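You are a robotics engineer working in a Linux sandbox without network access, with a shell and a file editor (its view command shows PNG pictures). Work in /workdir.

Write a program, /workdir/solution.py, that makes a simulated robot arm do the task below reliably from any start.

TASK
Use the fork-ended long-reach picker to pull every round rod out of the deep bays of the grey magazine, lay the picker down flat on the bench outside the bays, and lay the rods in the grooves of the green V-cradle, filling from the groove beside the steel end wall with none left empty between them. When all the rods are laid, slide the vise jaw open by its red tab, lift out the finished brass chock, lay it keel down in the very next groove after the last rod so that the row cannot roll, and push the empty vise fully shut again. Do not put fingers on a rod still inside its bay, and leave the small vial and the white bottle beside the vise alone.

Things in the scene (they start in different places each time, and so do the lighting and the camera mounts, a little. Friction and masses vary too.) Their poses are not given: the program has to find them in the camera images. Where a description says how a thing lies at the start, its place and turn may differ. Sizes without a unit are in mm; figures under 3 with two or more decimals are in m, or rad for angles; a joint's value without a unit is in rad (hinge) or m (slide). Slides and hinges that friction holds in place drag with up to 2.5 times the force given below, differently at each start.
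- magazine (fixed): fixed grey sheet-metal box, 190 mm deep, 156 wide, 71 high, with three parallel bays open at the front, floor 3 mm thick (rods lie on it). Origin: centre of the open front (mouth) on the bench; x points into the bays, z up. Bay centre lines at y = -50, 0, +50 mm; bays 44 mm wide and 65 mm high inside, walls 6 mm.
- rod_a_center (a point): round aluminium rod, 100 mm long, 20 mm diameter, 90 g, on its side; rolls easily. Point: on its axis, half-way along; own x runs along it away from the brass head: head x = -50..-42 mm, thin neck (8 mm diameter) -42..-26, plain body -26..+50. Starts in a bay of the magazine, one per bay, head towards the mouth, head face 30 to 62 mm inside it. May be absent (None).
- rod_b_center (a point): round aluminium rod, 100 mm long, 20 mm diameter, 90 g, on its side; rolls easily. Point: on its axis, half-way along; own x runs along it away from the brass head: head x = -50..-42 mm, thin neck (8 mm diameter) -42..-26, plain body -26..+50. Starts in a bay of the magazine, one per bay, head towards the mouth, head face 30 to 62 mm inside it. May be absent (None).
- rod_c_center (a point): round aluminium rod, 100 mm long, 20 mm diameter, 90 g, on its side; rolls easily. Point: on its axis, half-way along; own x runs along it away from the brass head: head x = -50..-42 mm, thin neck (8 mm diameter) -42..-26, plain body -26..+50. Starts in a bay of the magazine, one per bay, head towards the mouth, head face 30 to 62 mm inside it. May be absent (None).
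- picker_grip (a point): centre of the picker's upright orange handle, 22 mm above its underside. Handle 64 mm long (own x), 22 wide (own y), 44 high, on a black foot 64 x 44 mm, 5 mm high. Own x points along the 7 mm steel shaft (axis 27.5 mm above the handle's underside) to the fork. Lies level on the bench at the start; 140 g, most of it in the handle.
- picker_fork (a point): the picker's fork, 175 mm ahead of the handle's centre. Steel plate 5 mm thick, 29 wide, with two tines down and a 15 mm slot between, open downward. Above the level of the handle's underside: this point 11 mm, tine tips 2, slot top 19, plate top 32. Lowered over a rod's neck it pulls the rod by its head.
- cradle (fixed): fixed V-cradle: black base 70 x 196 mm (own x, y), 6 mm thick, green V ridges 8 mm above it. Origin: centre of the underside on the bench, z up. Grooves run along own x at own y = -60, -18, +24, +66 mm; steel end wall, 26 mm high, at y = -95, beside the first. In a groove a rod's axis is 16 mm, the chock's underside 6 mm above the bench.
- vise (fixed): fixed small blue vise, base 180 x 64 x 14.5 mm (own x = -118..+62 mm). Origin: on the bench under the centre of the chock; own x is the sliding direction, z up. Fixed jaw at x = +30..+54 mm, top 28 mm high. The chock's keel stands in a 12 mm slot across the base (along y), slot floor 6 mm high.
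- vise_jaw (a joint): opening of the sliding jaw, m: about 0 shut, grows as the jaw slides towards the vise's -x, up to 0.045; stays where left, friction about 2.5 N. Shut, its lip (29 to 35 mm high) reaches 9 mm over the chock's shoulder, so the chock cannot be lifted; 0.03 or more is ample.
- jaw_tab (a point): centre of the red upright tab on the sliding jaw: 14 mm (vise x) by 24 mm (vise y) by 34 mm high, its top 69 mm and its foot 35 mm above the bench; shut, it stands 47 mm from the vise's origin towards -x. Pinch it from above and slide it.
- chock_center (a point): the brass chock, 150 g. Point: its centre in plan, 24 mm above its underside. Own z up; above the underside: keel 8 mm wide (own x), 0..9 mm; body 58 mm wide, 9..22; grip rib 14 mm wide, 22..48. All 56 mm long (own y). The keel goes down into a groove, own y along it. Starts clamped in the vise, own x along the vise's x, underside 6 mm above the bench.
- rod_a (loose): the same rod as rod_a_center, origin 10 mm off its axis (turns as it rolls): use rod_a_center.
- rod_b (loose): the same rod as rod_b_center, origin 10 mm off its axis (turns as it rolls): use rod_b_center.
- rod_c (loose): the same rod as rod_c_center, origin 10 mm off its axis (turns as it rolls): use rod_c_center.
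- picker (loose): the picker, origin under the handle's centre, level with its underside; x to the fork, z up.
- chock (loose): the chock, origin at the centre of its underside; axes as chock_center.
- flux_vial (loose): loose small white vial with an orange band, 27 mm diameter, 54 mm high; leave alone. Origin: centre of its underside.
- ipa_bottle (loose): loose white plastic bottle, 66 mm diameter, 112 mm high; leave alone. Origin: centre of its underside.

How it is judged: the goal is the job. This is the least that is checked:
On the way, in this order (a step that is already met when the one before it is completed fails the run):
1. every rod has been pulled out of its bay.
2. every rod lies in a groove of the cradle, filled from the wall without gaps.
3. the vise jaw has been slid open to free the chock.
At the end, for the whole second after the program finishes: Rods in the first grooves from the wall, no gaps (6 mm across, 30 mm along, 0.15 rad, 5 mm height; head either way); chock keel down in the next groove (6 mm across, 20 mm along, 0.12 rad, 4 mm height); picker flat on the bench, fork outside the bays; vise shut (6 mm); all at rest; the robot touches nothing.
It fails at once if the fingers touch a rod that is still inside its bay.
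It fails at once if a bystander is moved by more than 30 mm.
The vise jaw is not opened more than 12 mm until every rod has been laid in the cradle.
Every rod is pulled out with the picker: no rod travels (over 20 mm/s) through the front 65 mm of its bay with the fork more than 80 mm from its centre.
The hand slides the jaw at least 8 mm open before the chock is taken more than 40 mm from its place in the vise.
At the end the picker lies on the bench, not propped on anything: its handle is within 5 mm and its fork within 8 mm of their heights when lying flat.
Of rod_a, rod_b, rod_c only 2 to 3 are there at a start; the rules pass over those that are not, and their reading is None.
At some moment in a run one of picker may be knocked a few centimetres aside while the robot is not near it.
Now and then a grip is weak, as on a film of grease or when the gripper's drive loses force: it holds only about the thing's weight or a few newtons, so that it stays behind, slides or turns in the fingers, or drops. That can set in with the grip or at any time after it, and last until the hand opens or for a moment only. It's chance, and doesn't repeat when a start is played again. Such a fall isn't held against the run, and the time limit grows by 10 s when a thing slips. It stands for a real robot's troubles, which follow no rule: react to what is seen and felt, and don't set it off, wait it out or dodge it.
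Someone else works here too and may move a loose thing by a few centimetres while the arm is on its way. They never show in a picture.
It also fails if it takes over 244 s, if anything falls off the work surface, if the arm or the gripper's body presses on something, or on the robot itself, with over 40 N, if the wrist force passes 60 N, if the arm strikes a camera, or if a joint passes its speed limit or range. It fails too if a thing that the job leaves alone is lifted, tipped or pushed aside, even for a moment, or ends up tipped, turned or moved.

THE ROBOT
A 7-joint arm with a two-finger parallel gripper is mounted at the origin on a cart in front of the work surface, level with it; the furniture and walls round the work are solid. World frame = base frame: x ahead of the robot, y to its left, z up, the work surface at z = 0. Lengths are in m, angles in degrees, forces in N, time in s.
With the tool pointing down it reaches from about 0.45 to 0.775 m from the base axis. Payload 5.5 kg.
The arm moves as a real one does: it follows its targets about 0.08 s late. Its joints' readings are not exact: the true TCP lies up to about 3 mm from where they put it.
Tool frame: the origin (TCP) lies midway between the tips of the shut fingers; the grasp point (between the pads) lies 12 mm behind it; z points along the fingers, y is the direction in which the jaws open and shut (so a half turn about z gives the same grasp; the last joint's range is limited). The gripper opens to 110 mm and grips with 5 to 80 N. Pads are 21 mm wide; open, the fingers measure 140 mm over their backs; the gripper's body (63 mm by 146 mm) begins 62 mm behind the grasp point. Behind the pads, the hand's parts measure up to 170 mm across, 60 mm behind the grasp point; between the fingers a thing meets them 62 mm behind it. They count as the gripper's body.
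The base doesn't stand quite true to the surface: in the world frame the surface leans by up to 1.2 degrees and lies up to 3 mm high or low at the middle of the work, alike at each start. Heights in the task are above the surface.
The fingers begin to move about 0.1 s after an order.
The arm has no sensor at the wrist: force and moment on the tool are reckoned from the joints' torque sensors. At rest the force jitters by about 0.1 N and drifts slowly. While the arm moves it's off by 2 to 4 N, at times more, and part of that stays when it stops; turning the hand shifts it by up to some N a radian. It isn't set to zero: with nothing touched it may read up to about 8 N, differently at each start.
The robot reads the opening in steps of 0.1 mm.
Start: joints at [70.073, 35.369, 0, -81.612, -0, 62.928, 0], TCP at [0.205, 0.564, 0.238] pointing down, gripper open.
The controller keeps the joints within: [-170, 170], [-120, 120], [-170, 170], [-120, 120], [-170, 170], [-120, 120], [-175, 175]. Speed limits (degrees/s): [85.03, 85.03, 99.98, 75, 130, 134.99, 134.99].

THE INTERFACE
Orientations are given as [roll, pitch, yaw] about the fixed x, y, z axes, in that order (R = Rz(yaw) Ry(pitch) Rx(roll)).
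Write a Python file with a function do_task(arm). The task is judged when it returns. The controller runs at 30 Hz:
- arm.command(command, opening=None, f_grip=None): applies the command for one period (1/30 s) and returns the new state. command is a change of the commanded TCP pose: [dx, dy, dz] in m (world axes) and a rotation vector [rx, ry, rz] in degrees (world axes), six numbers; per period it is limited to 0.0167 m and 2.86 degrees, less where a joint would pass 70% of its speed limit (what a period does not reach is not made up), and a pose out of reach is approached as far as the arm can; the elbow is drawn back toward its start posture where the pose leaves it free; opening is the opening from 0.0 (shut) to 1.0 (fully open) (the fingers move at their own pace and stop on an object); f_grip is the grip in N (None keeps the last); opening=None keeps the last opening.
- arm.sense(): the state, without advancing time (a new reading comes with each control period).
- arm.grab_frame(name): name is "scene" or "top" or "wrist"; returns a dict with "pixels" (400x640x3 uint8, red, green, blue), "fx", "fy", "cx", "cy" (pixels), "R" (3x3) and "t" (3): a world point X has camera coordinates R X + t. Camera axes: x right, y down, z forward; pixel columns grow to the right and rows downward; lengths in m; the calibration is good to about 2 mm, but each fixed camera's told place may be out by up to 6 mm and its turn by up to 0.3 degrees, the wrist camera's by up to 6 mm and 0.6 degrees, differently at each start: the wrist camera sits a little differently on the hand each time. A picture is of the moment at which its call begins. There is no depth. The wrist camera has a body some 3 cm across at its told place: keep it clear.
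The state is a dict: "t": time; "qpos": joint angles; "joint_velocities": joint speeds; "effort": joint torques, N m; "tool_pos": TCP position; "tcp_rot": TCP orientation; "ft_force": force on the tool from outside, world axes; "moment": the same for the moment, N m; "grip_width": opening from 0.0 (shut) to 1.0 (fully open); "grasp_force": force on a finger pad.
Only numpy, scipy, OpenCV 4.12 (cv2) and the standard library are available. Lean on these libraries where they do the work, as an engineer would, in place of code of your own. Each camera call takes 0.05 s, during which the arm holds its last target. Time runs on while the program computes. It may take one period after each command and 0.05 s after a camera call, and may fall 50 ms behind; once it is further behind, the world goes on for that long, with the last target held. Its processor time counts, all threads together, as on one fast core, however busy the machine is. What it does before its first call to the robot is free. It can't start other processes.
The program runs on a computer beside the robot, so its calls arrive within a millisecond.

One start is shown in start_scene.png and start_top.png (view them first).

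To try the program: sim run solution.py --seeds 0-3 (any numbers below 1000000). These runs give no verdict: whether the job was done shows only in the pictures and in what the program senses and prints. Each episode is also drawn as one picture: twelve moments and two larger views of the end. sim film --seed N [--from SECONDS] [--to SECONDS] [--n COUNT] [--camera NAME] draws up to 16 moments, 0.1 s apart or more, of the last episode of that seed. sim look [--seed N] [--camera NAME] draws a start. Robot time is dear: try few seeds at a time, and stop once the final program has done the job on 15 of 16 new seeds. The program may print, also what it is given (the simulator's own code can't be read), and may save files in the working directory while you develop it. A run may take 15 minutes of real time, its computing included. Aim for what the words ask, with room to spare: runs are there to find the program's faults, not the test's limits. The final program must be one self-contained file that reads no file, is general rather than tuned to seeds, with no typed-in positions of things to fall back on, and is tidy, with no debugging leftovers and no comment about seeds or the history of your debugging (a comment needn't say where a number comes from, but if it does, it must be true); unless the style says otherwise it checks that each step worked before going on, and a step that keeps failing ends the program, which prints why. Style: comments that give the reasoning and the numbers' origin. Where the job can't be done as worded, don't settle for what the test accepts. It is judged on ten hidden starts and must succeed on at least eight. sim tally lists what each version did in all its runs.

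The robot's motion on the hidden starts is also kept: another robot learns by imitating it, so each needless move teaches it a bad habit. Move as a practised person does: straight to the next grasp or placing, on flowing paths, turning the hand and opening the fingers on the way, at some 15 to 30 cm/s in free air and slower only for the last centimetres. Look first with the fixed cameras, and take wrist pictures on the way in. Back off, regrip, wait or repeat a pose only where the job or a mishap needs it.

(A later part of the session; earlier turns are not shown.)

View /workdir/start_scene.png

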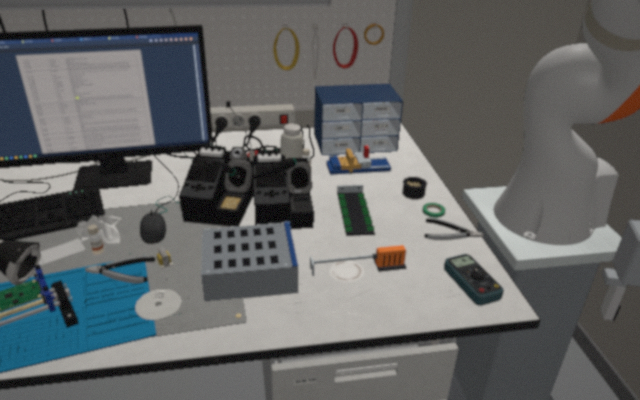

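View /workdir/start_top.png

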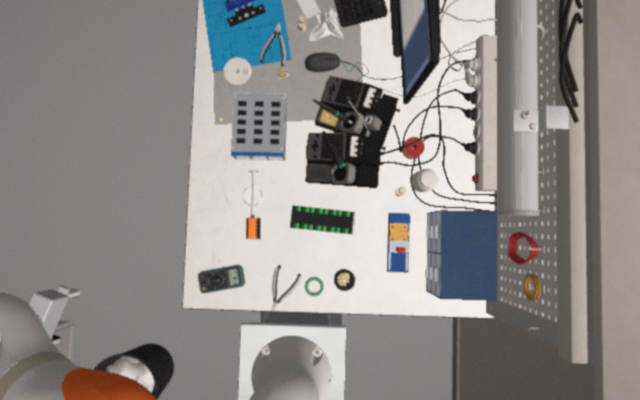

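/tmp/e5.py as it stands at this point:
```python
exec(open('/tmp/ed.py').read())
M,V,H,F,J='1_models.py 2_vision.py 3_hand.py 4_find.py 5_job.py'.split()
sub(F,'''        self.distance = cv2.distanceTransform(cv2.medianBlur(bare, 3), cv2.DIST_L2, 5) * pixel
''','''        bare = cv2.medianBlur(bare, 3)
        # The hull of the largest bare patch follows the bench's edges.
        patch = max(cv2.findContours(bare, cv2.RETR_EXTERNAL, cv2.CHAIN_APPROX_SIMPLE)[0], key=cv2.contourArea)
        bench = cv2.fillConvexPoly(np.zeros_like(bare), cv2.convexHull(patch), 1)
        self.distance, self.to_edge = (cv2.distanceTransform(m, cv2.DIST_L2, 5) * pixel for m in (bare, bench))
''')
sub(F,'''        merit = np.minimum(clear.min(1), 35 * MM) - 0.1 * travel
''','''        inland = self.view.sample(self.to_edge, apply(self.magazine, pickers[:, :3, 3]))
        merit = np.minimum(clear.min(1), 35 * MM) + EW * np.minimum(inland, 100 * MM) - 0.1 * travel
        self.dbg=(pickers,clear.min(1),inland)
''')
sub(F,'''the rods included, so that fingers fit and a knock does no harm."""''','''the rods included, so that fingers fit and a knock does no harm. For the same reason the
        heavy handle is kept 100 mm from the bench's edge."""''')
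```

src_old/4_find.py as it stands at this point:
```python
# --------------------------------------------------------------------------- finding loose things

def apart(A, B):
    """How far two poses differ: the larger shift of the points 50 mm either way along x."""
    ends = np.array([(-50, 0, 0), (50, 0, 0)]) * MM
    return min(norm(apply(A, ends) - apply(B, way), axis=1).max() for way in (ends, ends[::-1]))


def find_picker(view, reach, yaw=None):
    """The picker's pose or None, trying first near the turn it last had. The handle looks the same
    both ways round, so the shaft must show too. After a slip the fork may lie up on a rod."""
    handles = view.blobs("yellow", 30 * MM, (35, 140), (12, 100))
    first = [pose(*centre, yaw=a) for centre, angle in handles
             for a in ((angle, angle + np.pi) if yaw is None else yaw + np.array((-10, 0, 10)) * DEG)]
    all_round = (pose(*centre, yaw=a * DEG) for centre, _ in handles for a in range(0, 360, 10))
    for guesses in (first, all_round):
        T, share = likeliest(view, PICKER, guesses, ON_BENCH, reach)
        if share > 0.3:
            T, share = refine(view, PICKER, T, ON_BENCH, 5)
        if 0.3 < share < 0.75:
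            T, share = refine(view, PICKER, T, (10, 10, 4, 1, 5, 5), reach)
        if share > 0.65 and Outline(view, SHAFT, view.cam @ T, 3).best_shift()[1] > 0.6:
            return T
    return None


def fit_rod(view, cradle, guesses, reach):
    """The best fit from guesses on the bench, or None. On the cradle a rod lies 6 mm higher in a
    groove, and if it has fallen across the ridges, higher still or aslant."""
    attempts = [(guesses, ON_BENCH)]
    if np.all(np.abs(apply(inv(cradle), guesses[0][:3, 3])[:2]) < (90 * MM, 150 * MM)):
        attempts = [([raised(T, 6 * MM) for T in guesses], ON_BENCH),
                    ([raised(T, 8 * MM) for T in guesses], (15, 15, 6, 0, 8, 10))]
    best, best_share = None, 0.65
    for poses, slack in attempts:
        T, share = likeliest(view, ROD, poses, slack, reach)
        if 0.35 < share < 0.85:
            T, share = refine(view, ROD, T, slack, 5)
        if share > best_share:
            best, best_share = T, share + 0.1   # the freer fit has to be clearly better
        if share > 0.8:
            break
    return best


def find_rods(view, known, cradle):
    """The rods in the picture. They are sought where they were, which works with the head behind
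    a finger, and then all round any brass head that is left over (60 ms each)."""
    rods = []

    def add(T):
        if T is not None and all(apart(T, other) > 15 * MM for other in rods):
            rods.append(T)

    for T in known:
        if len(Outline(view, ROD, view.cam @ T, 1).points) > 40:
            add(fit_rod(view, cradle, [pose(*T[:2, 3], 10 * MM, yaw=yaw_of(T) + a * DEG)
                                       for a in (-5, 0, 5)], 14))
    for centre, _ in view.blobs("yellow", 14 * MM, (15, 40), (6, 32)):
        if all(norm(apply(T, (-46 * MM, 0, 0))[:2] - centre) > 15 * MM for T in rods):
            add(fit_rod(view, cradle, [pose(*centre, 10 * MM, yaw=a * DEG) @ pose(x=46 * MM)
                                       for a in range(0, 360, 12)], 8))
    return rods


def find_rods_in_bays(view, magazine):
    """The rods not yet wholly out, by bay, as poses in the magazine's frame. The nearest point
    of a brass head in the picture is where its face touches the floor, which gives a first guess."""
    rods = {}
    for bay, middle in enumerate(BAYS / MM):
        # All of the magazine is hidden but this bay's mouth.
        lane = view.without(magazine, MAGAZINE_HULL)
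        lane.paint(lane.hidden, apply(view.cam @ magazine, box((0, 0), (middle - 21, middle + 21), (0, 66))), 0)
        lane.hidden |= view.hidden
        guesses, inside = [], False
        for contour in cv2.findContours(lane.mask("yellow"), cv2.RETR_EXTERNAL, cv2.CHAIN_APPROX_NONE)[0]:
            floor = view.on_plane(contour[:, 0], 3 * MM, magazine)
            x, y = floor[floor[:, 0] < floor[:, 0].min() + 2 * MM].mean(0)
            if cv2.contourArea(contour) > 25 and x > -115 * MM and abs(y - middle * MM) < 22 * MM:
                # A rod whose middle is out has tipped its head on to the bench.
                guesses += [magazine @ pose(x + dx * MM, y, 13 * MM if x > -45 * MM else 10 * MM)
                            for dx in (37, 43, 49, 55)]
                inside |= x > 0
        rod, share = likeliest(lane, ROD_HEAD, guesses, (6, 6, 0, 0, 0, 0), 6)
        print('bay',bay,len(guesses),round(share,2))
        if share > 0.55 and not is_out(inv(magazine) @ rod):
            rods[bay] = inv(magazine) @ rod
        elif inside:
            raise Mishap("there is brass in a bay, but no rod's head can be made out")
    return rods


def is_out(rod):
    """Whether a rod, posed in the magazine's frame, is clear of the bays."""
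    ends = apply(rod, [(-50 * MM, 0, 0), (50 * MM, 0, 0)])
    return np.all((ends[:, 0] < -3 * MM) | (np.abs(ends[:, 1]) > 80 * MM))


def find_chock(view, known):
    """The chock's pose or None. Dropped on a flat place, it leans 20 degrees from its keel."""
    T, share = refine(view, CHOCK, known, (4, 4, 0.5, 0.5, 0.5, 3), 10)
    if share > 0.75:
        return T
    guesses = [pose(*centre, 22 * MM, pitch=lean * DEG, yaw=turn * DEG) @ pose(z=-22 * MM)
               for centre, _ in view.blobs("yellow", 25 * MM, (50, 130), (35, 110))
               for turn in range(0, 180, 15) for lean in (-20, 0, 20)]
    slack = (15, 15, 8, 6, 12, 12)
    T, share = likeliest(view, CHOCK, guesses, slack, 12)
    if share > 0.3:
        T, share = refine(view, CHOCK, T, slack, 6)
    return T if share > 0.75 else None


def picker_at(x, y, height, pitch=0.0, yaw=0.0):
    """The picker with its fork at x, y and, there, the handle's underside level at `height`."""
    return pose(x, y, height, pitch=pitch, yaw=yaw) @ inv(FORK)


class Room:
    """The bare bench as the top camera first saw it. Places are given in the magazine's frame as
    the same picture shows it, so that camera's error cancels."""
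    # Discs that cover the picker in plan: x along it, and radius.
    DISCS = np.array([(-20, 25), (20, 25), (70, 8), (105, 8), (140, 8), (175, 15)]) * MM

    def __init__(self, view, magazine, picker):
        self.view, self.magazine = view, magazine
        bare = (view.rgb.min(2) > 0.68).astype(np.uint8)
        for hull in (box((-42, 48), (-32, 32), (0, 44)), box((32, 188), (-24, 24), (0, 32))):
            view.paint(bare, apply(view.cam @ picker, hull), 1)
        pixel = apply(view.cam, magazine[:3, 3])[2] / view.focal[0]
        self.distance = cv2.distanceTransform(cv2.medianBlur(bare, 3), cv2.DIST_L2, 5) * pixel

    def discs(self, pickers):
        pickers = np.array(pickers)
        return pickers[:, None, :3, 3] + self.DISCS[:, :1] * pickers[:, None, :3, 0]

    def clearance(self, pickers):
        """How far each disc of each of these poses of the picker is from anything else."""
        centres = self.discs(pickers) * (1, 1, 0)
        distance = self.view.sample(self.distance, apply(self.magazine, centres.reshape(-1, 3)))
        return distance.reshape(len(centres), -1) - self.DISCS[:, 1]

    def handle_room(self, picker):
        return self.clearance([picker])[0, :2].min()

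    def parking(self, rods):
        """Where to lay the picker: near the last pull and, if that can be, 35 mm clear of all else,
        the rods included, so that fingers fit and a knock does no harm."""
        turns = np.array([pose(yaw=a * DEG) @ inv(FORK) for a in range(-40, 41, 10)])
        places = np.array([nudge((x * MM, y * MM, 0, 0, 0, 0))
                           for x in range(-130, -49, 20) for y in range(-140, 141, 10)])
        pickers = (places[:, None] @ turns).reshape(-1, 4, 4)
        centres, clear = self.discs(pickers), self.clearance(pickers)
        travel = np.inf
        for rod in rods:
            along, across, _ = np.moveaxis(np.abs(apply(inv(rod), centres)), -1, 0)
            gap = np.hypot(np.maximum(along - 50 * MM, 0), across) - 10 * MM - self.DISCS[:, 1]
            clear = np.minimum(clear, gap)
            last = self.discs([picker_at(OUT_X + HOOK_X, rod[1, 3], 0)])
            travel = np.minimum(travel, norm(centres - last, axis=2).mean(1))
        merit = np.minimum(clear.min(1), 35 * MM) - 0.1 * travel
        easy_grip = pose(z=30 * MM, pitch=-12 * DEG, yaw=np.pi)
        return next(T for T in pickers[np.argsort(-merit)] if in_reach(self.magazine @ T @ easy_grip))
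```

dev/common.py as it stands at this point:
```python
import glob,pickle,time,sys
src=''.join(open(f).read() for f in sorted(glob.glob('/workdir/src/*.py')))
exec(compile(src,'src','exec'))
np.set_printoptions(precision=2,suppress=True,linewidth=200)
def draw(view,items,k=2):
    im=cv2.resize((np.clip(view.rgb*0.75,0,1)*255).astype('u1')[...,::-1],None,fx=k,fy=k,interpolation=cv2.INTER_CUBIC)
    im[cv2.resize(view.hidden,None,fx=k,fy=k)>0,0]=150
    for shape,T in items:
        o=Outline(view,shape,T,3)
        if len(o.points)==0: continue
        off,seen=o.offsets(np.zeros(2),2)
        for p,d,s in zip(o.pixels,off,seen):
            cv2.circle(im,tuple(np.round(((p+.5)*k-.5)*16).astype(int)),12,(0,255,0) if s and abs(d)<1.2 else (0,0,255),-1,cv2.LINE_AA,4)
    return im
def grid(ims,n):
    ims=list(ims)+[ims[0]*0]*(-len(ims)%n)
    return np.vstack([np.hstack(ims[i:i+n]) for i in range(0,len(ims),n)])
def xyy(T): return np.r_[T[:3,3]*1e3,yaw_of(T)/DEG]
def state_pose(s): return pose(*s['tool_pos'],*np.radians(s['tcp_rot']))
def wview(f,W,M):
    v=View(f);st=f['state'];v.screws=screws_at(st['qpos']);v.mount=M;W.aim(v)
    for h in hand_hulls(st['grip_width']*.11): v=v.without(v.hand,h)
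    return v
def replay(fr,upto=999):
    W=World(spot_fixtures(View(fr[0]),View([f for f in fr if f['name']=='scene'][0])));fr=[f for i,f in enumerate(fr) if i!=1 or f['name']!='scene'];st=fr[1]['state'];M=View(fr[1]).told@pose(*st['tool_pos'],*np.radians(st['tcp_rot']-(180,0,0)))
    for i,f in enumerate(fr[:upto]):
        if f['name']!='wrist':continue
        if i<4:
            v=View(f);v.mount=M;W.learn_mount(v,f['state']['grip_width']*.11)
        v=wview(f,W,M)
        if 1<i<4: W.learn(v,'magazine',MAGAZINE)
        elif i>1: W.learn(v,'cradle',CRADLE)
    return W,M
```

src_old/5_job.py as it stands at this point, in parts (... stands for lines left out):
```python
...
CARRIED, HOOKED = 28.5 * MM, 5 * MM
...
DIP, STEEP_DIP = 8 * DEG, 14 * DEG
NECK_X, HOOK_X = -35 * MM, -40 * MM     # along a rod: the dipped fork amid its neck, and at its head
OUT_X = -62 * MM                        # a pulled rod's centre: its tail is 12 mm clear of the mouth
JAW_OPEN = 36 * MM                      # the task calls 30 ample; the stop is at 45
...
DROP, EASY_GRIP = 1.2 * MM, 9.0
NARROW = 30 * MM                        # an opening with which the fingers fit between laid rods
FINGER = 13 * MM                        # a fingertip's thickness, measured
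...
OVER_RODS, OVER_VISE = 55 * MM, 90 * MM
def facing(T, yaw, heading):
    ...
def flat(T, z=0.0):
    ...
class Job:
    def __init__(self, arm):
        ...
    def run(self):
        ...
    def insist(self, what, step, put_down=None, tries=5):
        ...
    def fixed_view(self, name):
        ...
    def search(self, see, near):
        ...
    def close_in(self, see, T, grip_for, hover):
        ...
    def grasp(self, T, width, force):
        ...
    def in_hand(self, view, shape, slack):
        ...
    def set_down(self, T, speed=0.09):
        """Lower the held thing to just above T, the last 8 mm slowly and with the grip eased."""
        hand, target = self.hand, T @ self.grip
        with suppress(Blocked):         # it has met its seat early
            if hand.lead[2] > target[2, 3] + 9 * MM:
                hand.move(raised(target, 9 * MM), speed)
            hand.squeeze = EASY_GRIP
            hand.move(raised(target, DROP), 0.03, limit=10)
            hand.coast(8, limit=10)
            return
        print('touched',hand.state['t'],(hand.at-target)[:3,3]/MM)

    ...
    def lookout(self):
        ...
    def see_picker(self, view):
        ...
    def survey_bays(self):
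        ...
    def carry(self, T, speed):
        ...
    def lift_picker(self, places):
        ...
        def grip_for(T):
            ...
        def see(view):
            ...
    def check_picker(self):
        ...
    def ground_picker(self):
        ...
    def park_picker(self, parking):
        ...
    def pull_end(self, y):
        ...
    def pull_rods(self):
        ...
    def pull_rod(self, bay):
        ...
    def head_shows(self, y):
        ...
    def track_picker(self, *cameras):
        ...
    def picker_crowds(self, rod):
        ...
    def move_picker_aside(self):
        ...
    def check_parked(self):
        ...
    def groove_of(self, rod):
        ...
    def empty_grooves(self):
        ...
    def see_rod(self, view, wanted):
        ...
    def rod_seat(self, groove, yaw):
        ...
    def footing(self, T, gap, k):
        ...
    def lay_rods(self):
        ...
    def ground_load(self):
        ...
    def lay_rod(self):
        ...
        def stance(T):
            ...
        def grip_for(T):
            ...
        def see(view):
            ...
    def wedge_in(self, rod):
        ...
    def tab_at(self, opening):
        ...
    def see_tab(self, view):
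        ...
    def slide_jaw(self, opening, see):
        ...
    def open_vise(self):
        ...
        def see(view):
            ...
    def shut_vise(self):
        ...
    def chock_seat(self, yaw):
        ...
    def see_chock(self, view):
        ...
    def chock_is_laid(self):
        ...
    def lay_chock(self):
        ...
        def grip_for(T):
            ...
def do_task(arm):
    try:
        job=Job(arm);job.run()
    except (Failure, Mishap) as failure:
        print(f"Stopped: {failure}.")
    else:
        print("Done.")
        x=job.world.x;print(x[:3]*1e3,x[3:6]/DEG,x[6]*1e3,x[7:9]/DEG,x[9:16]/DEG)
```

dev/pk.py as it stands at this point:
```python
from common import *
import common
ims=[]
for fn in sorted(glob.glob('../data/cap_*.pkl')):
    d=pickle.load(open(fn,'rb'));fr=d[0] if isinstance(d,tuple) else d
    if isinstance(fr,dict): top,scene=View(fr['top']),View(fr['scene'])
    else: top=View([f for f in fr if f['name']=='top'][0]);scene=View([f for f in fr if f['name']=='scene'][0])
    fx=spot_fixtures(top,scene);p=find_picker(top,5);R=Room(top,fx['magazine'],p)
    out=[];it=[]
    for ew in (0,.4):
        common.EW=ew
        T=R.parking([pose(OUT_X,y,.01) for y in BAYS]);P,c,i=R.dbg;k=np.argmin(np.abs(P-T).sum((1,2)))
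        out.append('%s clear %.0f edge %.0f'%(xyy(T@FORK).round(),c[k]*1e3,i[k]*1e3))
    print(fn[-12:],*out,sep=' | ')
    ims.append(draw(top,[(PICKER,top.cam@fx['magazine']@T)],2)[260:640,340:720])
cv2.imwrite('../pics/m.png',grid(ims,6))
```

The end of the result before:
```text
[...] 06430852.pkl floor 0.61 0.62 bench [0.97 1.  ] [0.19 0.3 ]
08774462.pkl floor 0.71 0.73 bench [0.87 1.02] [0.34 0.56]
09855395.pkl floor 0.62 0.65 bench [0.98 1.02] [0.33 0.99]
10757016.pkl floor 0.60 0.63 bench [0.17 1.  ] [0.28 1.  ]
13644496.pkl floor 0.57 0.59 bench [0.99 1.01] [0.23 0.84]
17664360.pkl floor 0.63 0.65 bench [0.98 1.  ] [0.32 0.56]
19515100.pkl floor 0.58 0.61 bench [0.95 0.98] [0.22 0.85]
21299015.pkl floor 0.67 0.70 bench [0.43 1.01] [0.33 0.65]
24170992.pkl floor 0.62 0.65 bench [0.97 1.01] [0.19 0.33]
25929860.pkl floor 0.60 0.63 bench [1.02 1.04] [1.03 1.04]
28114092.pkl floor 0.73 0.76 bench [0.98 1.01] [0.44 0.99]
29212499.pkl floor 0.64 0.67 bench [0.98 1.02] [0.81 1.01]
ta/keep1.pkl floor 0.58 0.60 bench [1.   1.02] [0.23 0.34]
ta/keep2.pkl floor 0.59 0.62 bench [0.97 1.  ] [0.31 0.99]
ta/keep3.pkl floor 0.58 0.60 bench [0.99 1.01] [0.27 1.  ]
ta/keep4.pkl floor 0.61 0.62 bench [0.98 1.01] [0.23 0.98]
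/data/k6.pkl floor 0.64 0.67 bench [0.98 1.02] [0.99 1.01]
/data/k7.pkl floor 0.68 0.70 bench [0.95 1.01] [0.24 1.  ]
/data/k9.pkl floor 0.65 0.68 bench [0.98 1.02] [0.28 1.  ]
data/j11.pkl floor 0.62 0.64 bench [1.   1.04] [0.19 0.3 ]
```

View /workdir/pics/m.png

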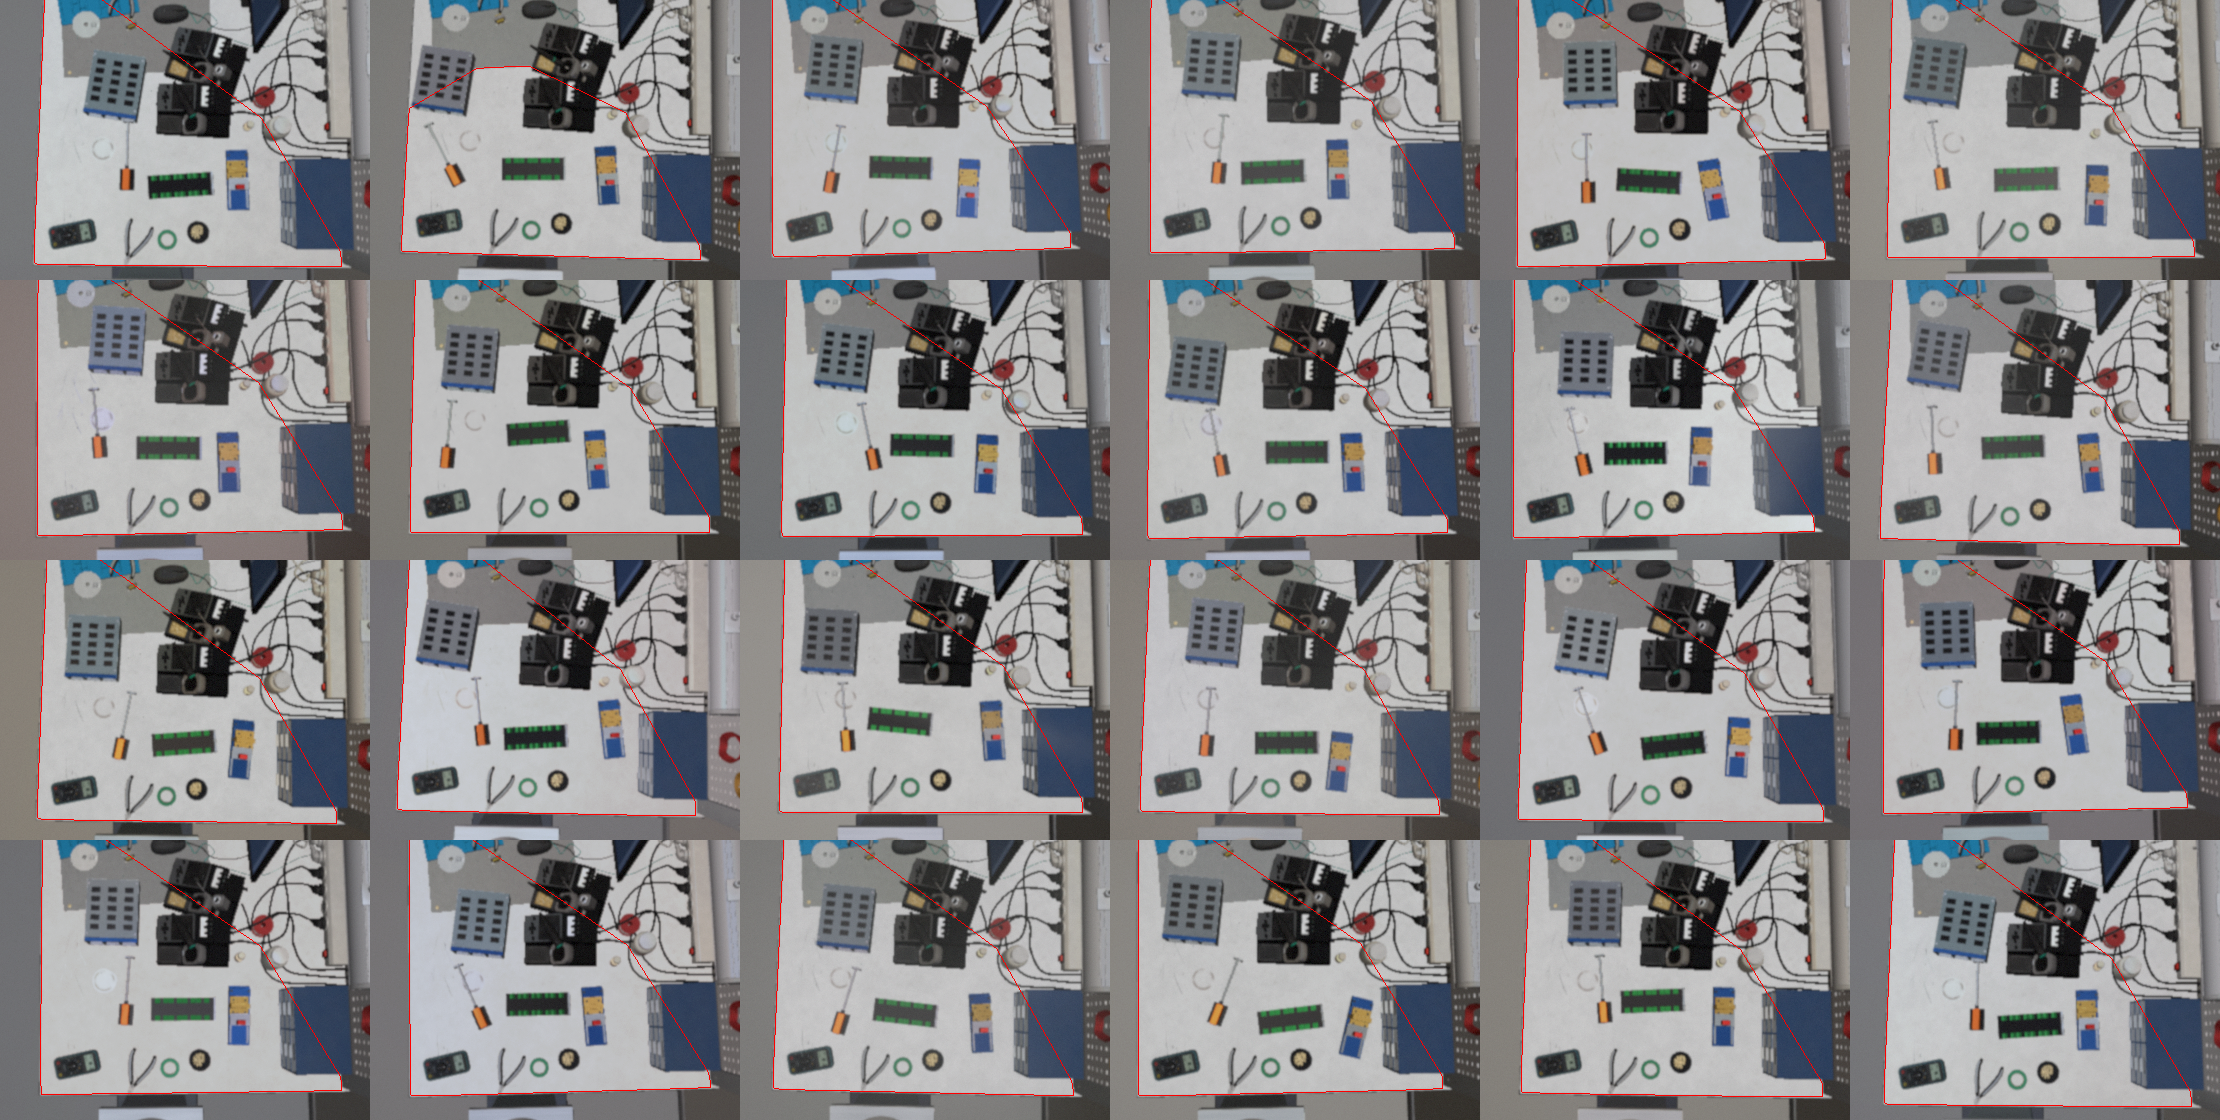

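```bash
cd /workdir; cat > /tmp/e6.py <<'E'
exec(open('/tmp/ed.py').read())
M,V,H,F,J='1_models.py 2_vision.py 3_hand.py 4_find.py 5_job.py'.split()
between(F,'''        bare = (view.rgb.min(2)''','''    def discs(''','''        # Against the bench's 1.0 the floor measures up to 0.76, so the hull of the largest patch
        # lighter than 0.84 follows the bench's edges. Within it, stains are let pass as bare.
        light = cv2.medianBlur(view.rgb.min(2), 3)
        clean = cv2.morphologyEx((light > 0.84).astype(np.uint8), cv2.MORPH_OPEN, np.ones((5, 5), np.uint8))
        patches = cv2.findContours(clean, cv2.RETR_EXTERNAL, cv2.CHAIN_APPROX_SIMPLE)[0]
        bench = cv2.fillConvexPoly(np.zeros_like(clean), cv2.convexHull(max(patches, key=cv2.contourArea)), 1)
        bare = bench & (light > 0.68)
        for hull in (box((-42, 48), (-32, 32), (0, 44)), box((32, 188), (-24, 24), (0, 32))):
            view.paint(bare, apply(view.cam @ picker, hull), 1)     # the picker itself will be gone
        pixel = apply(view.cam, magazine[:3, 3])[2] / view.focal[0]
        self.distance = cv2.distanceTransform(bare, cv2.DIST_L2, 5) * pixel
        self.to_edge = cv2.distanceTransform(bench, cv2.DIST_L2, 5) * pixel

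''')
sub(F,'EW *','0.4 *')
E
python3 /tmp/e6.py; cd dev; sed -i 's/for ew in (0,.4)/for ew in (0,)/' pk.py; python3 pk.py; cd ..; sed -i '/self.dbg=/d' src/4_find.py
cat > dev/build.py <<'E'
import glob,re
s=''.join(open(f).read() for f in sorted(glob.glob('/workdir/src/*.py')))
s=re.sub(r"print\('vise',(.*)\)\n",r"\1\n",s)
s=s.replace("            hand.coast(8, limit=10)\n            return\n","            hand.coast(8, limit=10)\n")
s=re.sub(r"^ *print\('.*\n","",s,flags=re.M)
s=s.replace("job=Job(arm);job.run()","Job(arm).run()")
s=re.sub(r"^ *x=job.world.x.*\n","",s,flags=re.M)
doc='''"""Pull the rods out of the magazine with the picker, lay them in the cradle and chock the row.

Seeing: things are spotted by colour and then placed by fitting the outlines of simple models to
the picture's edges. The top camera gives the layout to about 1 cm. Wrist pictures, taken on the
way in, refine it, together with the camera's mounting, the bench's lean and the joints' offsets.

Moving: straight lines in the bench's frame, smoothed into one another. The hand stops if it
feels something in its way.

Checking: each step is confirmed by the fingers' opening or by a picture. After a slip or a knock
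the thing is found anew and the step is repeated; one that keeps failing ends the program.
"""
'''
open('/workdir/solution.py','w').write(doc+s)
E
python3 dev/build.py; python3 -m pyflakes solution.py 2>&1 | head; awk 'length>110{print FILENAME":"NR": "length}' solution.py; grep -n "print\|xyy" solution.py; sed -n '/- the job/,$p' solution.py | head -c 29000
```

```text
95464056.pkl | [ -90. -130.    0.  -30.] clear 36 edge 206
96252121.pkl | [ -90. -140.    0.  -40.] clear 37 edge 112
96306975.pkl | [-110.  110.    0.   20.] clear 35 edge 115
96991625.pkl | [-110.  120.    0.   30.] clear 40 edge 135
06430852.pkl | [-130.  110.    0.   30.] clear 38 edge 205
08774462.pkl | [-130. -110.    0.  -40.] clear 38 edge 102
09855395.pkl | [-110.  110.    0.   20.] clear 35 edge 178
10757016.pkl | [-70. 120.   0.  20.] clear 34 edge 105
13644496.pkl | [-110. -120.    0.  -40.] clear 36 edge 166
17664360.pkl | [ -50. -110.    0.    0.] clear 34 edge 186
19515100.pkl | [-110.  120.    0.   40.] clear 35 edge 191
21299015.pkl | [-110. -120.    0.  -30.] clear 35 edge 161
24170992.pkl | [ -70. -110.    0.  -10.] clear 35 edge 196
25929860.pkl | [-110. -120.    0.  -40.] clear 36 edge 114
28114092.pkl | [-70. 110.   0.  20.] clear 24 edge 93
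29212499.pkl | [-110. -130.    0.  -30.] clear 41 edge 194
solution.py:738: 112
solution.py:1356: 111
921:                print(f"At {hand.state['t']:.1f} s, {reason}.")
1218:        print("No fixed camera shows the picker; it is taken to lie where it was last seen.")
1562:        print(f"Stopped: {failure}.")
1564:        print("Done.")
# --------------------------------------------------------------------------- the job

# Heights of the handle's underside, at the fork. Carried, the tines pass 7.5 mm over a rod in its
# bay and the plate 7.5 mm under the roof. Hooked, they are 3 mm over the bay's floor.
CARRIED, HOOKED, FLOOR = 28.5 * MM, 4 * MM, 3 * MM
# The fork is dipped, not lowered, so the handle stays above the other rods and the cradle's end.
# The steeper dip lifts the handle's rear to 54 mm, over the clutter behind (40 mm measured).
DIP, STEEP_DIP = 8 * DEG, 15 * DEG
NECK_X, HOOK_X = -35 * MM, -40 * MM     # along a rod: the dipped fork amid its neck, and at its head
OUT_X = -62 * MM                        # a pulled rod's centre: its tail is 12 mm clear of the mouth
JAW_OPEN = 36 * MM                      # the task calls 30 ample; the stop is at 45
# The arm is stiff (about 100 N/mm measured) and so cannot land on anything gently. A thing is
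# let go just above its seat, and the grip is eased first so that it would slide, not press.
DROP, EASY_GRIP = 1.2 * MM, 9.0
# Heights of the fingertips that clear the 44 mm handle and the 69 mm tab.
OVER_RODS, OVER_VISE = 55 * MM, 90 * MM


def facing(T, yaw, heading):
    """Of the two equal grips at `yaw` in the frame T, the one nearer to a heading on the bench."""
    return wrap(yaw_of(T) + yaw, heading, np.pi) - yaw_of(T)


def flat(T, z=0.0):
    return pose(*T[:2, 3], z, yaw=yaw_of(T))


class Job:
    def __init__(self, arm):
        self.arm = arm
        top, scene = View(arm.grab_frame("top")), View(arm.grab_frame("scene"))
        fixtures = spot_fixtures(top, scene)
        self.picker = find_picker(top, 5)
        if self.picker is None:
            raise Failure("the top camera does not show the picker")
        self.room = Room(top, fixtures["magazine"], self.picker)
        # What a fixed camera shows is placed relative to the magazine, so that its error cancels.
        self.anchors = {"top": fixtures["magazine"],
                        "scene": refine(scene, MAGAZINE, fixtures["magazine"], (10, 10, 2, 0, 0, 1), 10)[0]}
        self.world = World(fixtures)
        self.hand = Hand(arm, self.world)
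        self.grip = None                # the hand's pose in the frame of what it holds
        self.first_grip = None          # on the picker, before any slip
        self.sight = None               # the hand in the wrist camera, going by the held picker
        self.parked = False
        self.necks = None               # bay: x of the neck of a rod yet to be pulled; None if unknown
        self.pulled = set()             # the bays whose rods were seen to come out
        self.overlooked = False         # whether the last look into the bays may have missed a rod
        self.lanes = {}                 # bay: y along which its rod is pulled
        self.rods = []
        self.unseen = None              # the rod last handled, until a picture shows where it lies
        self.chock = None               # None until it has been handled
        self.opening = 0.0              # of the vise

    magazine = property(lambda self: self.world.fixture("magazine"))
    cradle = property(lambda self: self.world.fixture("cradle"))
    vise = property(lambda self: self.world.fixture("vise"))

    def run(self):
        self.insist("pulling out the rods", self.pull_rods, self.ground_picker)
        self.lay_rods()
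        self.insist("opening the vise", self.open_vise)
        self.insist("seeing to the picker", self.check_parked, self.ground_picker)
        self.insist("laying the chock", self.lay_chock)
        self.lay_rods()                 # only if a falling chock has unseated one
        self.insist("shutting the vise", self.shut_vise)
        self.insist("seeing to the picker", self.check_parked, self.ground_picker)
        self.hand.settle()

    def insist(self, what, step, put_down=None, tries=5):
        """Try a step; after a mishap let go, which also ends a weak grip, rise and begin it anew."""
        hand = self.hand
        for _ in range(tries):
            try:
                return step()
            except Mishap as mishap:
                reason = f"{what}: {mishap}"
                print(f"At {hand.state['t']:.1f} s, {reason}.")
            if hand.held and put_down:
                with suppress(Mishap):
                    put_down()
            with suppress(Blocked):
                hand.release()
            with suppress(Blocked):
                hand.rise(OVER_VISE)
        raise Failure(f"{reason} ({tries} tries)")

    # ----------------------------------------------------------------------- shared moves

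    def fixed_view(self, name):
        view = View(self.arm.grab_frame(name))
        view.cam = view.told @ self.anchors[name] @ inv(self.magazine)
        return view

    def look_for(self, see):
        """What `see` finds in a picture taken under way or, as that may be blurred, in a still one."""
        found = see(self.hand.look())
        if found is None:
            self.hand.coast(7)
            found = see(self.hand.look())
        return found

    def search(self, see, near):
        """Look from high up round the places where a thing may have gone."""
        hand = self.hand
        for place in (near, self.cradle, self.magazine @ pose(x=-100 * MM), self.vise):
            out = place[:2, 3] * max(1, 0.46 / norm(place[:2, 3]))
            hand.rise(OVER_VISE)
            hand.move(pose(*out, 0.2, yaw=np.pi), FAST)
            hand.settle()
            found = see(hand.look())
            if found is not None:
                return found
        raise Mishap("it is nowhere to be seen")

    def close_in(self, see, T, grip_for, hover):
        """Come down over a thing believed to be at T, choose the grip and return the thing's pose.
        The picture is taken on the way down from `hover` above the grip, 0.3 s into it, when the
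        sideways motion that would blur it has run out. A thing that is not where it was has been
        moved or is rolling: it is followed until it lies still."""
        hand = self.hand
        far, allowed = True, 12 * MM
        for attempt in range(12):
            grip = grip_for(T)
            if far:
                hand.move(T @ raised(grip, hover), FAST)
            hand.move(T @ raised(grip, hover - 20 * MM), 0.065)
            if attempt:
                hand.coast(6)
            seen = self.look_for(see)
            lost = seen is None
            before, T = T, self.search(see, T) if lost else seen
            if apart(before, T) < allowed and (attempt or not lost):
                self.grip = grip_for(T)
                if lost:
                    hand.move(T @ raised(self.grip, hover), FAST)
                hand.move(T @ raised(self.grip, hover - 28 * MM), 0.08)
                return T
            far, allowed = lost or apart(before, T) > 25 * MM, 2.5 * MM
        raise Mishap("it does not lie still")

    def grasp(self, T, width, force):
        self.hand.move(T @ self.grip, 0.08)
        self.hand.coast(8)
        self.hand.grasp(width, force)

    def in_hand(self, view, shape, grip, slack):
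        """The grip, somewhere near `grip`, that a picture shows on the held thing, or None."""
        T, share = refine(view, shape, view.hand @ inv(grip), slack, 14)
        if share > 0.3:
            T, share = refine(view, shape, T, slack, 5)
        return inv(T) @ view.hand if share > 0.6 else None

    def set_down(self, T, speed=0.09):
        """Lower the held thing to just above T, the last 8 mm slowly and with the grip eased."""
        hand, target = self.hand, T @ self.grip
        with suppress(Blocked):         # it has met its seat early
            if hand.lead[2] > target[2, 3] + 9 * MM:
                hand.move(raised(target, 9 * MM), speed)
            hand.squeeze = EASY_GRIP
            hand.move(raised(target, DROP), 0.03, limit=10)
            hand.coast(8, limit=10)

    # ----------------------------------------------------------------------- the picker

    def lookout(self):
        """The hand's pose for seeing into the bays. The deepest head, 62 mm in and 55 mm under
        the roof, shows from 48 degrees off the vertical. The picture is wide enough for that only
        sideways, so the hand turns across the bays and leans 10 degrees towards them."""
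        T = pose(pitch=-10 * DEG) @ pose(yaw=-65 * DEG)
        eye, magazine = T[:3, :3] @ inv(self.hand.mount)[:3, 3], self.magazine
        for slope, back in itertools.product((55, 53, 51, 49, 47, 45), range(260, 120, -5)):
            T[:3, 3] = np.array((-back, 0, 13 + (back + 62) / np.tan(slope * DEG))) * MM - eye
            if T[2, 3] > 75 * MM and in_reach(magazine @ T):
                return magazine @ T
        raise Failure("the hand cannot get to where it would see into the bays")

    def see_picker(self, view):
        view = view.without(self.magazine, MAGAZINE_HULL)
        T = find_picker(view, 14, yaw_of(self.picker))
        if T is not None:
            self.picker = T
        return T

    def survey_bays(self):
        hand = self.hand
        if hand.mount is None:
            hand.look(calibrate=True)   # wide open, the pads fix the camera's turn best
        hand.gap = 38 * MM
        hand.move(self.lookout(), FAST, part=0.8)
        self.world.learn(hand.look(calibrate=True), "magazine", MAGAZINE)
        hand.move(self.lookout(), FAST)
        hand.coast(7)
        view = hand.look(calibrate=True)
        if not self.world.learn(view, "magazine", MAGAZINE):
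            raise Mishap("the wrist camera does not show the magazine")
        self.see_picker(view)
        in_bays = find_rods_in_bays(view.without(self.picker, *PICKER_HULLS), self.magazine)
        if len({*in_bays, *self.lanes}) < 2:
            raise Mishap("the bays show fewer than the two or three rods that there are")
        self.note_bays(in_bays)
        # A picker that was put down after a slip may hide a rod.
        self.overlooked = not self.parked and bool(set(self.lanes) - set(in_bays) - self.pulled)

    def note_bays(self, in_bays):
        """Keep each rod's neck, and its lane. Inside a bay the fork has 7.5 mm of room a side."""
        self.necks = {}
        for bay, rod in in_bays.items():
            x, y, _ = apply(rod, (NECK_X, 0, 0))
            self.necks[bay] = x
            self.lanes[bay] = np.clip(y, BAYS[bay] - 6 * MM, BAYS[bay] + 6 * MM) if x > -15 * MM else y

    def carry(self, T, speed):
        """Move the picker to T in the magazine's frame."""
        self.hand.move(self.magazine @ T @ self.grip, speed)

    def lift_picker(self, places):
        """Grasp the handle, 8 mm ahead of its middle for the shaft's weight, with a lean that
        serves for all `places` (in the magazine's frame), and raise it clear of the bays."""
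        hand = self.hand
        places = [self.magazine @ raised(T, z) for T in places for z in (0, CARRIED)]

        def grip_for(T):
            return choose_grip([T, raised(T, CARRIED), *places], (8 * MM, 0, 14 * MM), np.pi)

        def see(view):
            self.world.learn(view, "cradle", CRADLE)
            return self.see_picker(view)

        hand.gap = 38 * MM
        lying = self.close_in(see, self.picker, grip_for, 72 * MM)
        self.grasp(lying, 22 * MM, 20.0)
        self.parked = False
        if self.sight is None:
            # The first time it is known to lie flat, and all later fits are measured against this.
            view = hand.look()
            seen = self.in_hand(view, PICKER, self.grip, (10, 2, 3, 1, 0.3, 2))
            if seen is None or apart(inv(seen), inv(self.grip)) > 5 * MM:
                raise Mishap("the picker does not sit right in the fingers")
            self.sight = view.cam @ view.hand @ inv(seen) @ self.grip
        else:
            self.grip = self.picker_grip()
        self.first_grip = self.grip

        level = flat(inv(self.magazine) @ lying, CARRIED)
        self.carry(level, STEADY)
        if self.pulled:                 # a fork that has sagged would sweep the rods about
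            hand.coast(6)
            self.check_picker()
        depth = (level @ FORK)[0, 3]
        if depth > -20 * MM:
            self.carry(level @ pose(x=-depth - 30 * MM), STEADY)

    def picker_grip(self):
        """The grip on the picker as it is now. Between flat pads it can only slide and pitch, and
        with all else held the fit places the fork to 1 mm, although the fork is out of sight."""
        view = self.hand.look().without(self.magazine, MAGAZINE_HULL)
        view.hand = inv(view.cam) @ self.sight
        grip = self.in_hand(view, PICKER, self.grip, (10, 0, 10, 0, 6, 0))
        if grip is None:
            raise Mishap("the picker is not seen in the fingers")
        return grip

    def check_picker(self):
        """Follow a small slip of the picker in the fingers, and say if there was one. The fork has
        about 4 mm of play every way, so 2 mm matters. A large slip calls for a new grip."""
        grip = self.picker_grip()
        slip = twist(self.first_grip @ inv(grip))
        if norm(slip[:3]) > 10 * MM or norm(slip[3:]) > 3 * DEG:
            raise Mishap("the picker has slipped in the fingers")
        slipped = norm((self.grip @ inv(grip) @ FORK - FORK)[:3, 3]) > 2 * MM
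        if slipped:
            self.grip = grip
        return slipped

    def ground_picker(self):
        """Put the picker down as near as there is room, keeping to its own line."""
        here = inv(self.magazine) @ self.hand.goal @ inv(self.grip)
        spots = [flat(here) @ pose(x=x * MM) for x in sorted(range(-40, 61, 10), key=abs)]
        spot = max(spots, key=lambda T: min(self.room.handle_room(T), 5 * MM))
        here[:2, 3] = spot[:2, 3]
< truncated lines 304-310 >
...picker = self.magazine @ parking
        self.check_picker()
        self.set_down(self.picker)
        self.hand.release()
        self.parked = True
        self.hand.rise(OVER_RODS + 5 * MM)

    def pull_end(self, y):
        """The picker at the end of a pull, dipped steeply if clutter stands near the handle."""
        x = OUT_X + HOOK_X
        crowded = self.room.handle_room(picker_at(x, y, 0)) < 15 * MM
        return picker_at(x, y, HOOKED - FLOOR, STEEP_DIP if crowded else DIP)

    def pull_rods(self):
        if self.necks is None:
            self.survey_bays()
        if self.parked and not self.necks:
            return
        pulled = [pose(OUT_X, y, 10 * MM) for y in self.lanes.values()]
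        self.rods += [self.magazine @ T for T in pulled[len(self.rods):]]
        parking = self.room.parking(pulled)
        self.lift_picker([parking] + [T for y in self.lanes.values()
                                      for T in (picker_at(-30 * MM, y, 0), self.pull_end(y))])
        # The bay farthest from the parking place comes first.
        for bay in sorted(self.necks, key=lambda bay: -abs(BAYS[bay] - (parking @ FORK)[1, 3])):
            self.pull_rod(bay)
        self.park_picker(parking)
        if self.overlooked:
            self.necks = None
            self.pull_rods()

    def pull_rod(self, bay):
        hand, neck, y = self.hand, self.necks[bay], self.lanes[bay]
        entry, hooked = picker_at(min(-30 * MM, neck), y, CARRIED), picker_at(neck, y, HOOKED, DIP)
        self.carry(entry, 0.2)
        hand.coast(3)
        if self.check_picker():
            self.carry(entry, SLOW)
        # From here on a mishap may shift the rod, and the bays would have to be looked at again.
        others, self.necks = {b: x for b, x in self.necks.items() if b != bay}, None
        self.carry(picker_at(neck, y, CARRIED), 0.15)
        hand.coast(3)
        # Tines that land on the rod turn the picker in the fingers, and would do so again.
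        for _ in range(2):
            self.carry(hooked, SLOW)
            hand.coast(6)
            if not self.check_picker():
                break
        else:
            raise Mishap("the fork does not go down over the neck")

        self.carry(pose(x=HOOK_X - NECK_X - 2 * MM) @ hooked, SLOW)     # meet the head gently
        # Any steeper dip is complete 45 mm out of the mouth, before the handle nears the clutter.
        # There the rod tips off the bay's floor, and from there on the fork follows it down.
        end = self.pull_end(y)
        if neck > -38 * MM:
            self.carry(pose(x=-45 * MM - OUT_X - HOOK_X, z=FLOOR) @ end, STEADY)
        self.carry(end, 0.10)
        hand.coast(5)
        # Easing 4 mm off the head before rising leaves the rod undisturbed.
        self.carry(pose(x=4 * MM, z=3 * MM) @ end, 0.04)
        unhooked = pose(x=4 * MM, z=CARRIED - HOOKED + FLOOR) @ end
        self.carry(unhooked, 0.08)
        hand.coast(3)
        if not self.head_shows(y):
            raise Mishap("the rod has not come out")
        self.pulled.add(bay)
        if self.check_picker():
            self.carry(unhooked, SLOW)
        self.necks = others

    def head_shows(self, y):
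        """Whether the scene camera has a brass head where the pull should have left it; the wrist
        camera does not see as far as the fork. Red exceeds blue there by 0.3, on bare bench 0.05."""
        view = self.fixed_view("scene")
        round_head = [(OUT_X + dx * MM, y + dy * MM, 12 * MM)
                      for dx in range(-56, -41, 2) for dy in range(-15, 16, 3)]
        red, _, blue = view.sample(view.rgb, apply(self.magazine, round_head)).T
        return np.max(red - blue) > 0.14

    def track_picker(self, *cameras):
        """Find the parked picker, which may have been knocked, with the first camera that can."""
        for name in cameras:
            T = find_picker(self.fixed_view(name), 6, yaw_of(self.picker))
            if T is not None:
                self.picker = T
                return
        print("No fixed camera shows the picker; it is taken to lie where it was last seen.")

    def picker_crowds(self, hand, rod):
        """Whether the picker lies over a rod or where the fingers would go down beside it."""
        line = np.array([(x, 0, 0) for x in range(-32, 178, 10)]) * MM
        half_width = np.where(line[:, 0] < 40 * MM, 22, np.where(line[:, 0] > 160 * MM, 15, 4)) * MM

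        def within(T, length, width):
            x, y, _ = np.abs(apply(inv(flat(T)) @ self.picker, line)).T - half_width
            return np.any((x < length) & (y < width))

        return within(rod, 52 * MM, 11 * MM) or within(hand, 20 * MM, self.hand.gap / 2 + FINGER + 3 * MM)

    def move_picker_aside(self):
        parking = self.room.parking([inv(self.magazine) @ rod for rod in self.rods])
        self.hand.rise(OVER_VISE)
        self.lift_picker([parking])
        self.park_picker(parking)

    def check_parked(self):
        """Lay the picker anew if a knock has put it into a bay or over something that could prop
        it. The discs stand out 3 mm beyond its sides and the picture is blurred, hence the 8 mm."""
        self.track_picker("top", "scene")
        if self.room.clearance([inv(self.magazine) @ self.picker]).min() < -8 * MM:
            self.move_picker_aside()

    # ----------------------------------------------------------------------- the rods

    def groove_of(self, rod):
        """The groove a rod lies in, or None. The limits are well inside the task's."""
        T = inv(self.cradle) @ rod
        groove = np.argmin(np.abs(GROOVES - T[1, 3]))
        off = np.abs(T[:3, 3] - (0, GROOVES[groove], 16 * MM))
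        seated = np.all(off < np.array((22, 4, 3.3)) * MM) and abs(T[0, 0]) > np.cos(0.1)
        return groove if seated else None

    def empty_grooves(self):
        return sorted(set(range(len(self.rods))) - {self.groove_of(rod) for rod in self.rods})

    def see_rod(self, view, wanted):
        """Bring all the rods' poses up to date, and return the wanted one's if it was seen."""
        view = view.without(self.magazine, MAGAZINE_HULL).without(self.picker, HANDLE_HULL)
        unseen, strays = set(range(len(self.rods))), []
        for T in find_rods(view, self.rods, self.cradle):
            same = [k for k in unseen if apart(T, self.rods[k]) < 15 * MM]
            if same:
                k = max(same, key=lambda k: k != wanted)
                self.rods[k] = T
                unseen.remove(k)
            else:
                strays.append(T)
        # Rods are all alike, so one in a new place can stand for the wanted one or any other.
        for T in sorted(strays, key=lambda T: apart(T, self.rods[wanted]))[:len(unseen)]:
            k = wanted if wanted in unseen else min(unseen, key=lambda k: apart(T, self.rods[k]))
            self.rods[k] = T
            unseen.remove(k)
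        return None if wanted in unseen else self.rods[wanted]

    def rod_seat(self, groove, yaw):
        """A rod in a groove, held at `yaw` with the camera outward. It lies 3 mm towards its head,
        so that the plain body and not the neck rests on the ridges."""
        turn = facing(self.cradle, yaw, np.pi) - yaw
        return self.cradle @ pose(0, GROOVES[groove], 16 * MM, yaw=turn) @ pose(x=-3 * MM)

    def confirm_rod(self):
        """See where the rod last handled lies, be it laid or dropped."""
        def see(view):
            return self.see_rod(view, self.unseen)

        if self.look_for(see) is None:
            self.search(see, self.rods[self.unseen])
        self.unseen = None

    def on_cradle(self, points, margin):
        xy = np.abs(apply(inv(self.cradle), points))[..., :2]
        return np.all(xy < np.array((35, 98)) * MM + margin, axis=-1)

    def footing(self, T, gap, k):
        """The height of the highest thing under the fingertips when they straddle the pose T, rod
        k aside: the other rods, the cradle's base, ridges and wall, and the magazine, widened by
        the 6 mm by which a finger thickens upward."""
        across = gap / 2 + np.linspace(-1 * MM, FINGER + 1 * MM, 6)
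        tips = apply(flat(T), [(x * MM, s * y, 0) for x in (-12, 0, 12) for s in (-1, 1) for y in across])
        things = [(flat(rod), ROD[1:], rod[2, 3] + 10 * MM) for rod in self.rods[:k] + self.rods[k + 1:]]
        things += [(self.cradle, [part], part[0][:, 2].max()) for part in CRADLE]
        things += [(self.magazine, [(box((-6, 196), (-84, 84), (0, 0)), None)], 72.5 * MM)]
        height = 0.0
        for place, parts, top in things:
            corners = np.vstack([corners for corners, _ in parts])[:, :2]
            xy = apply(inv(place), tips)[:, :2]
            if np.any(np.all((xy > corners.min(0)) & (xy < corners.max(0)), axis=1)):
                height = max(height, top)
        return height

    def stance(self, k):
        """How to take rod k: where the fingertips go, in its frame, and how wide they open; None if
        they have no room. They stay 2.5 mm over what is below and reach 6.5 mm under its axis."""
        rod = self.rods[k]

        def depth(T, gap):
            return max(-6.5 * MM, self.footing(rod @ T, gap, k) + 2.5 * MM - rod[2, 3])

        # Across its body, as near the middle as can be. The pads have to pass its widest line.
        for x, gap in itertools.product((0, -8, 8, -15, 15, -22, 22, 29), (NARROW, 24 * MM)):
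            T = pose(x=x * MM)
            if depth(T, gap) < -3 * MM:
                return raised(T, depth(T, gap)), gap
        # Hard by another rod it is taken by its ends, if the hand, 170 mm across, has room so.
        span = apply(rod, [(s * x * MM, 0, 0) for s in (-1, 1) for x in (58, 70, 85)])
        if np.all(self.on_cradle(span, 15 * MM) | (self.room.around(apply(inv(self.magazine), span)) > 0)):
            for y in (0, -5, 5):
                T = pose(y=y * MM, yaw=np.pi / 2)
                if depth(T, STROKE) < 2 * MM:
                    return raised(T, depth(T, STROKE)), STROKE
        return None

    def lay_rods(self):
        for _ in range(3 * len(self.rods)):
            if not self.empty_grooves():
                return
            self.insist("laying a rod", self.lay_rod, self.ground_load)
        raise Failure("the rods do not stay in their grooves")

    def ground_load(self):
        """Lower a rod where it is until it touches, to a groove's height at most."""
        self.set_down(flat(self.hand.goal @ inv(self.grip), 16 * MM), 0.03)

    def lay_rod(self):
        if self.unseen is not None:
            self.confirm_rod()
        hand, empty = self.hand, self.empty_grooves()
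        if not empty:                   # a dropped rod has rolled into its groove
            return
        for k, rod in enumerate(self.rods):
            if not is_out(inv(self.magazine) @ rod):
                return self.pull_again(k)
        loose = [k for k, rod in enumerate(self.rods) if self.groove_of(rod) not in range(len(self.rods))]
        # First any that lies askew on the cradle, then the nearest with room for the fingers.
        k = min(loose, key=lambda k: (not self.on_cradle(self.rods[k][:3, 3], 30 * MM), self.stance(k) is None,
                                      norm(self.rods[k][:2, 3] - self.cradle[:2, 3])))

        def grip_for(rod):
            tips, hand.gap = self.stance(k) or (pose(z=-6.5 * MM), 24 * MM)
            if self.footing(rod @ tips, hand.gap, k) > OVER_RODS:
                raise Failure("a rod lies too near the magazine for the fingers")
            yaw = facing(rod, yaw_of(tips), np.pi)
            seat = self.rod_seat(empty[0], yaw)
            grip = choose_grip([rod, raised(rod, 40 * MM), seat, raised(seat, 30 * MM)], tips[:3, 3], yaw)
            return raised(grip, 10.5 * MM * abs((rod @ grip)[2, 0]))    # a leaning pad's low corner

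        def see(view):
            picker = Outline(view.without(self.magazine, MAGAZINE_HULL), PICKER, view.cam @ self.picker, 6)
            if len(picker.points) < 30 or picker.best_shift()[1] < 0.7:
                self.track_picker("scene", "top")
            rod = self.see_rod(view, k)
            if rod is not None and not is_out(inv(self.magazine) @ rod):
                raise Mishap("its tail is still in a bay")
            return rod

        lying = self.close_in(see, self.rods[k], grip_for, 58 * MM)
        if self.empty_grooves() != empty:       # one has rolled into or out of a groove meanwhile
            return hand.rise(OVER_RODS)
        if self.picker_crowds(lying @ self.grip, lying):
            return self.insist("moving the picker aside", self.move_picker_aside, self.ground_picker)
        self.unseen = k
        if self.stance(k) is None:
            self.wedge_in(lying)
        self.grasp(lying, 100 * MM if hand.gap == STROKE else 20 * MM, 20.0)
        try:
            self.carry_rod(k, empty[0])
        finally:                        # it counts as lying on the bench until it is seen in a groove
            self.rods[k] = flat(hand.at @ inv(self.grip), 10 * MM)
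        hand.release()
        hand.rise(OVER_RODS)
        self.confirm_rod()
        if self.groove_of(self.rods[k]) is None:
            raise Mishap("the rod does not lie in its groove")

    def carry_rod(self, k, groove):
        hand, yaw = self.hand, yaw_of(self.grip)
        hand.rise(max(OVER_RODS - 5 * MM, hand.lead[2] + 25 * MM))
        hand.move(raised(self.rod_seat(groove, yaw), 41 * MM) @ self.grip, FAST)
        hand.coast(5)
        view = hand.look()
        seen = self.in_hand(view, ROD, self.grip, (8, 0.3, 3, 0, 6, 0.3))
        if seen is not None and apart(inv(seen), inv(self.grip)) > 3 * MM:
            self.grip = seen
        for rod in [view.hand @ inv(self.grip)] + self.rods[:k] + self.rods[k + 1:]:
            view = view.without(rod, ROD_HULL)
        self.world.learn(view, "cradle", CRADLE)
        if "cradle" not in self.world.known:
            raise Mishap("the wrist camera does not show the cradle")
        # The fingers have to go down between the two rows of ridges, 19 mm to either side.
        off_middle = self.grip[0, 3] - 3 * MM
        self.set_down(self.rod_seat(groove, yaw) @ pose(x=np.clip(off_middle, -5 * MM, 5 * MM) - off_middle))

    def pull_again(self, k):
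        """Fetch the picker for a rod whose tail is still in its bay, where no finger may touch it."""
        rod = inv(self.magazine) @ self.rods[k]
        if rod[0, 0] < np.cos(20 * DEG):
            raise Failure("a rod lies in a bay's mouth so that the picker cannot hook it")
        bay = int(np.argmin(np.abs(BAYS - rod[1, 3])))
        self.note_bays({bay: rod})
        self.rods[k] = self.magazine @ pose(OUT_X, self.lanes[bay], 10 * MM)
        self.hand.rise(OVER_VISE)
        self.insist("pulling out the rods", self.pull_rods, self.ground_picker)

    def wedge_in(self, rod):
        """Get the fingers down beside a rod that lies against something. They creep, since a touch
        at 6 m
```

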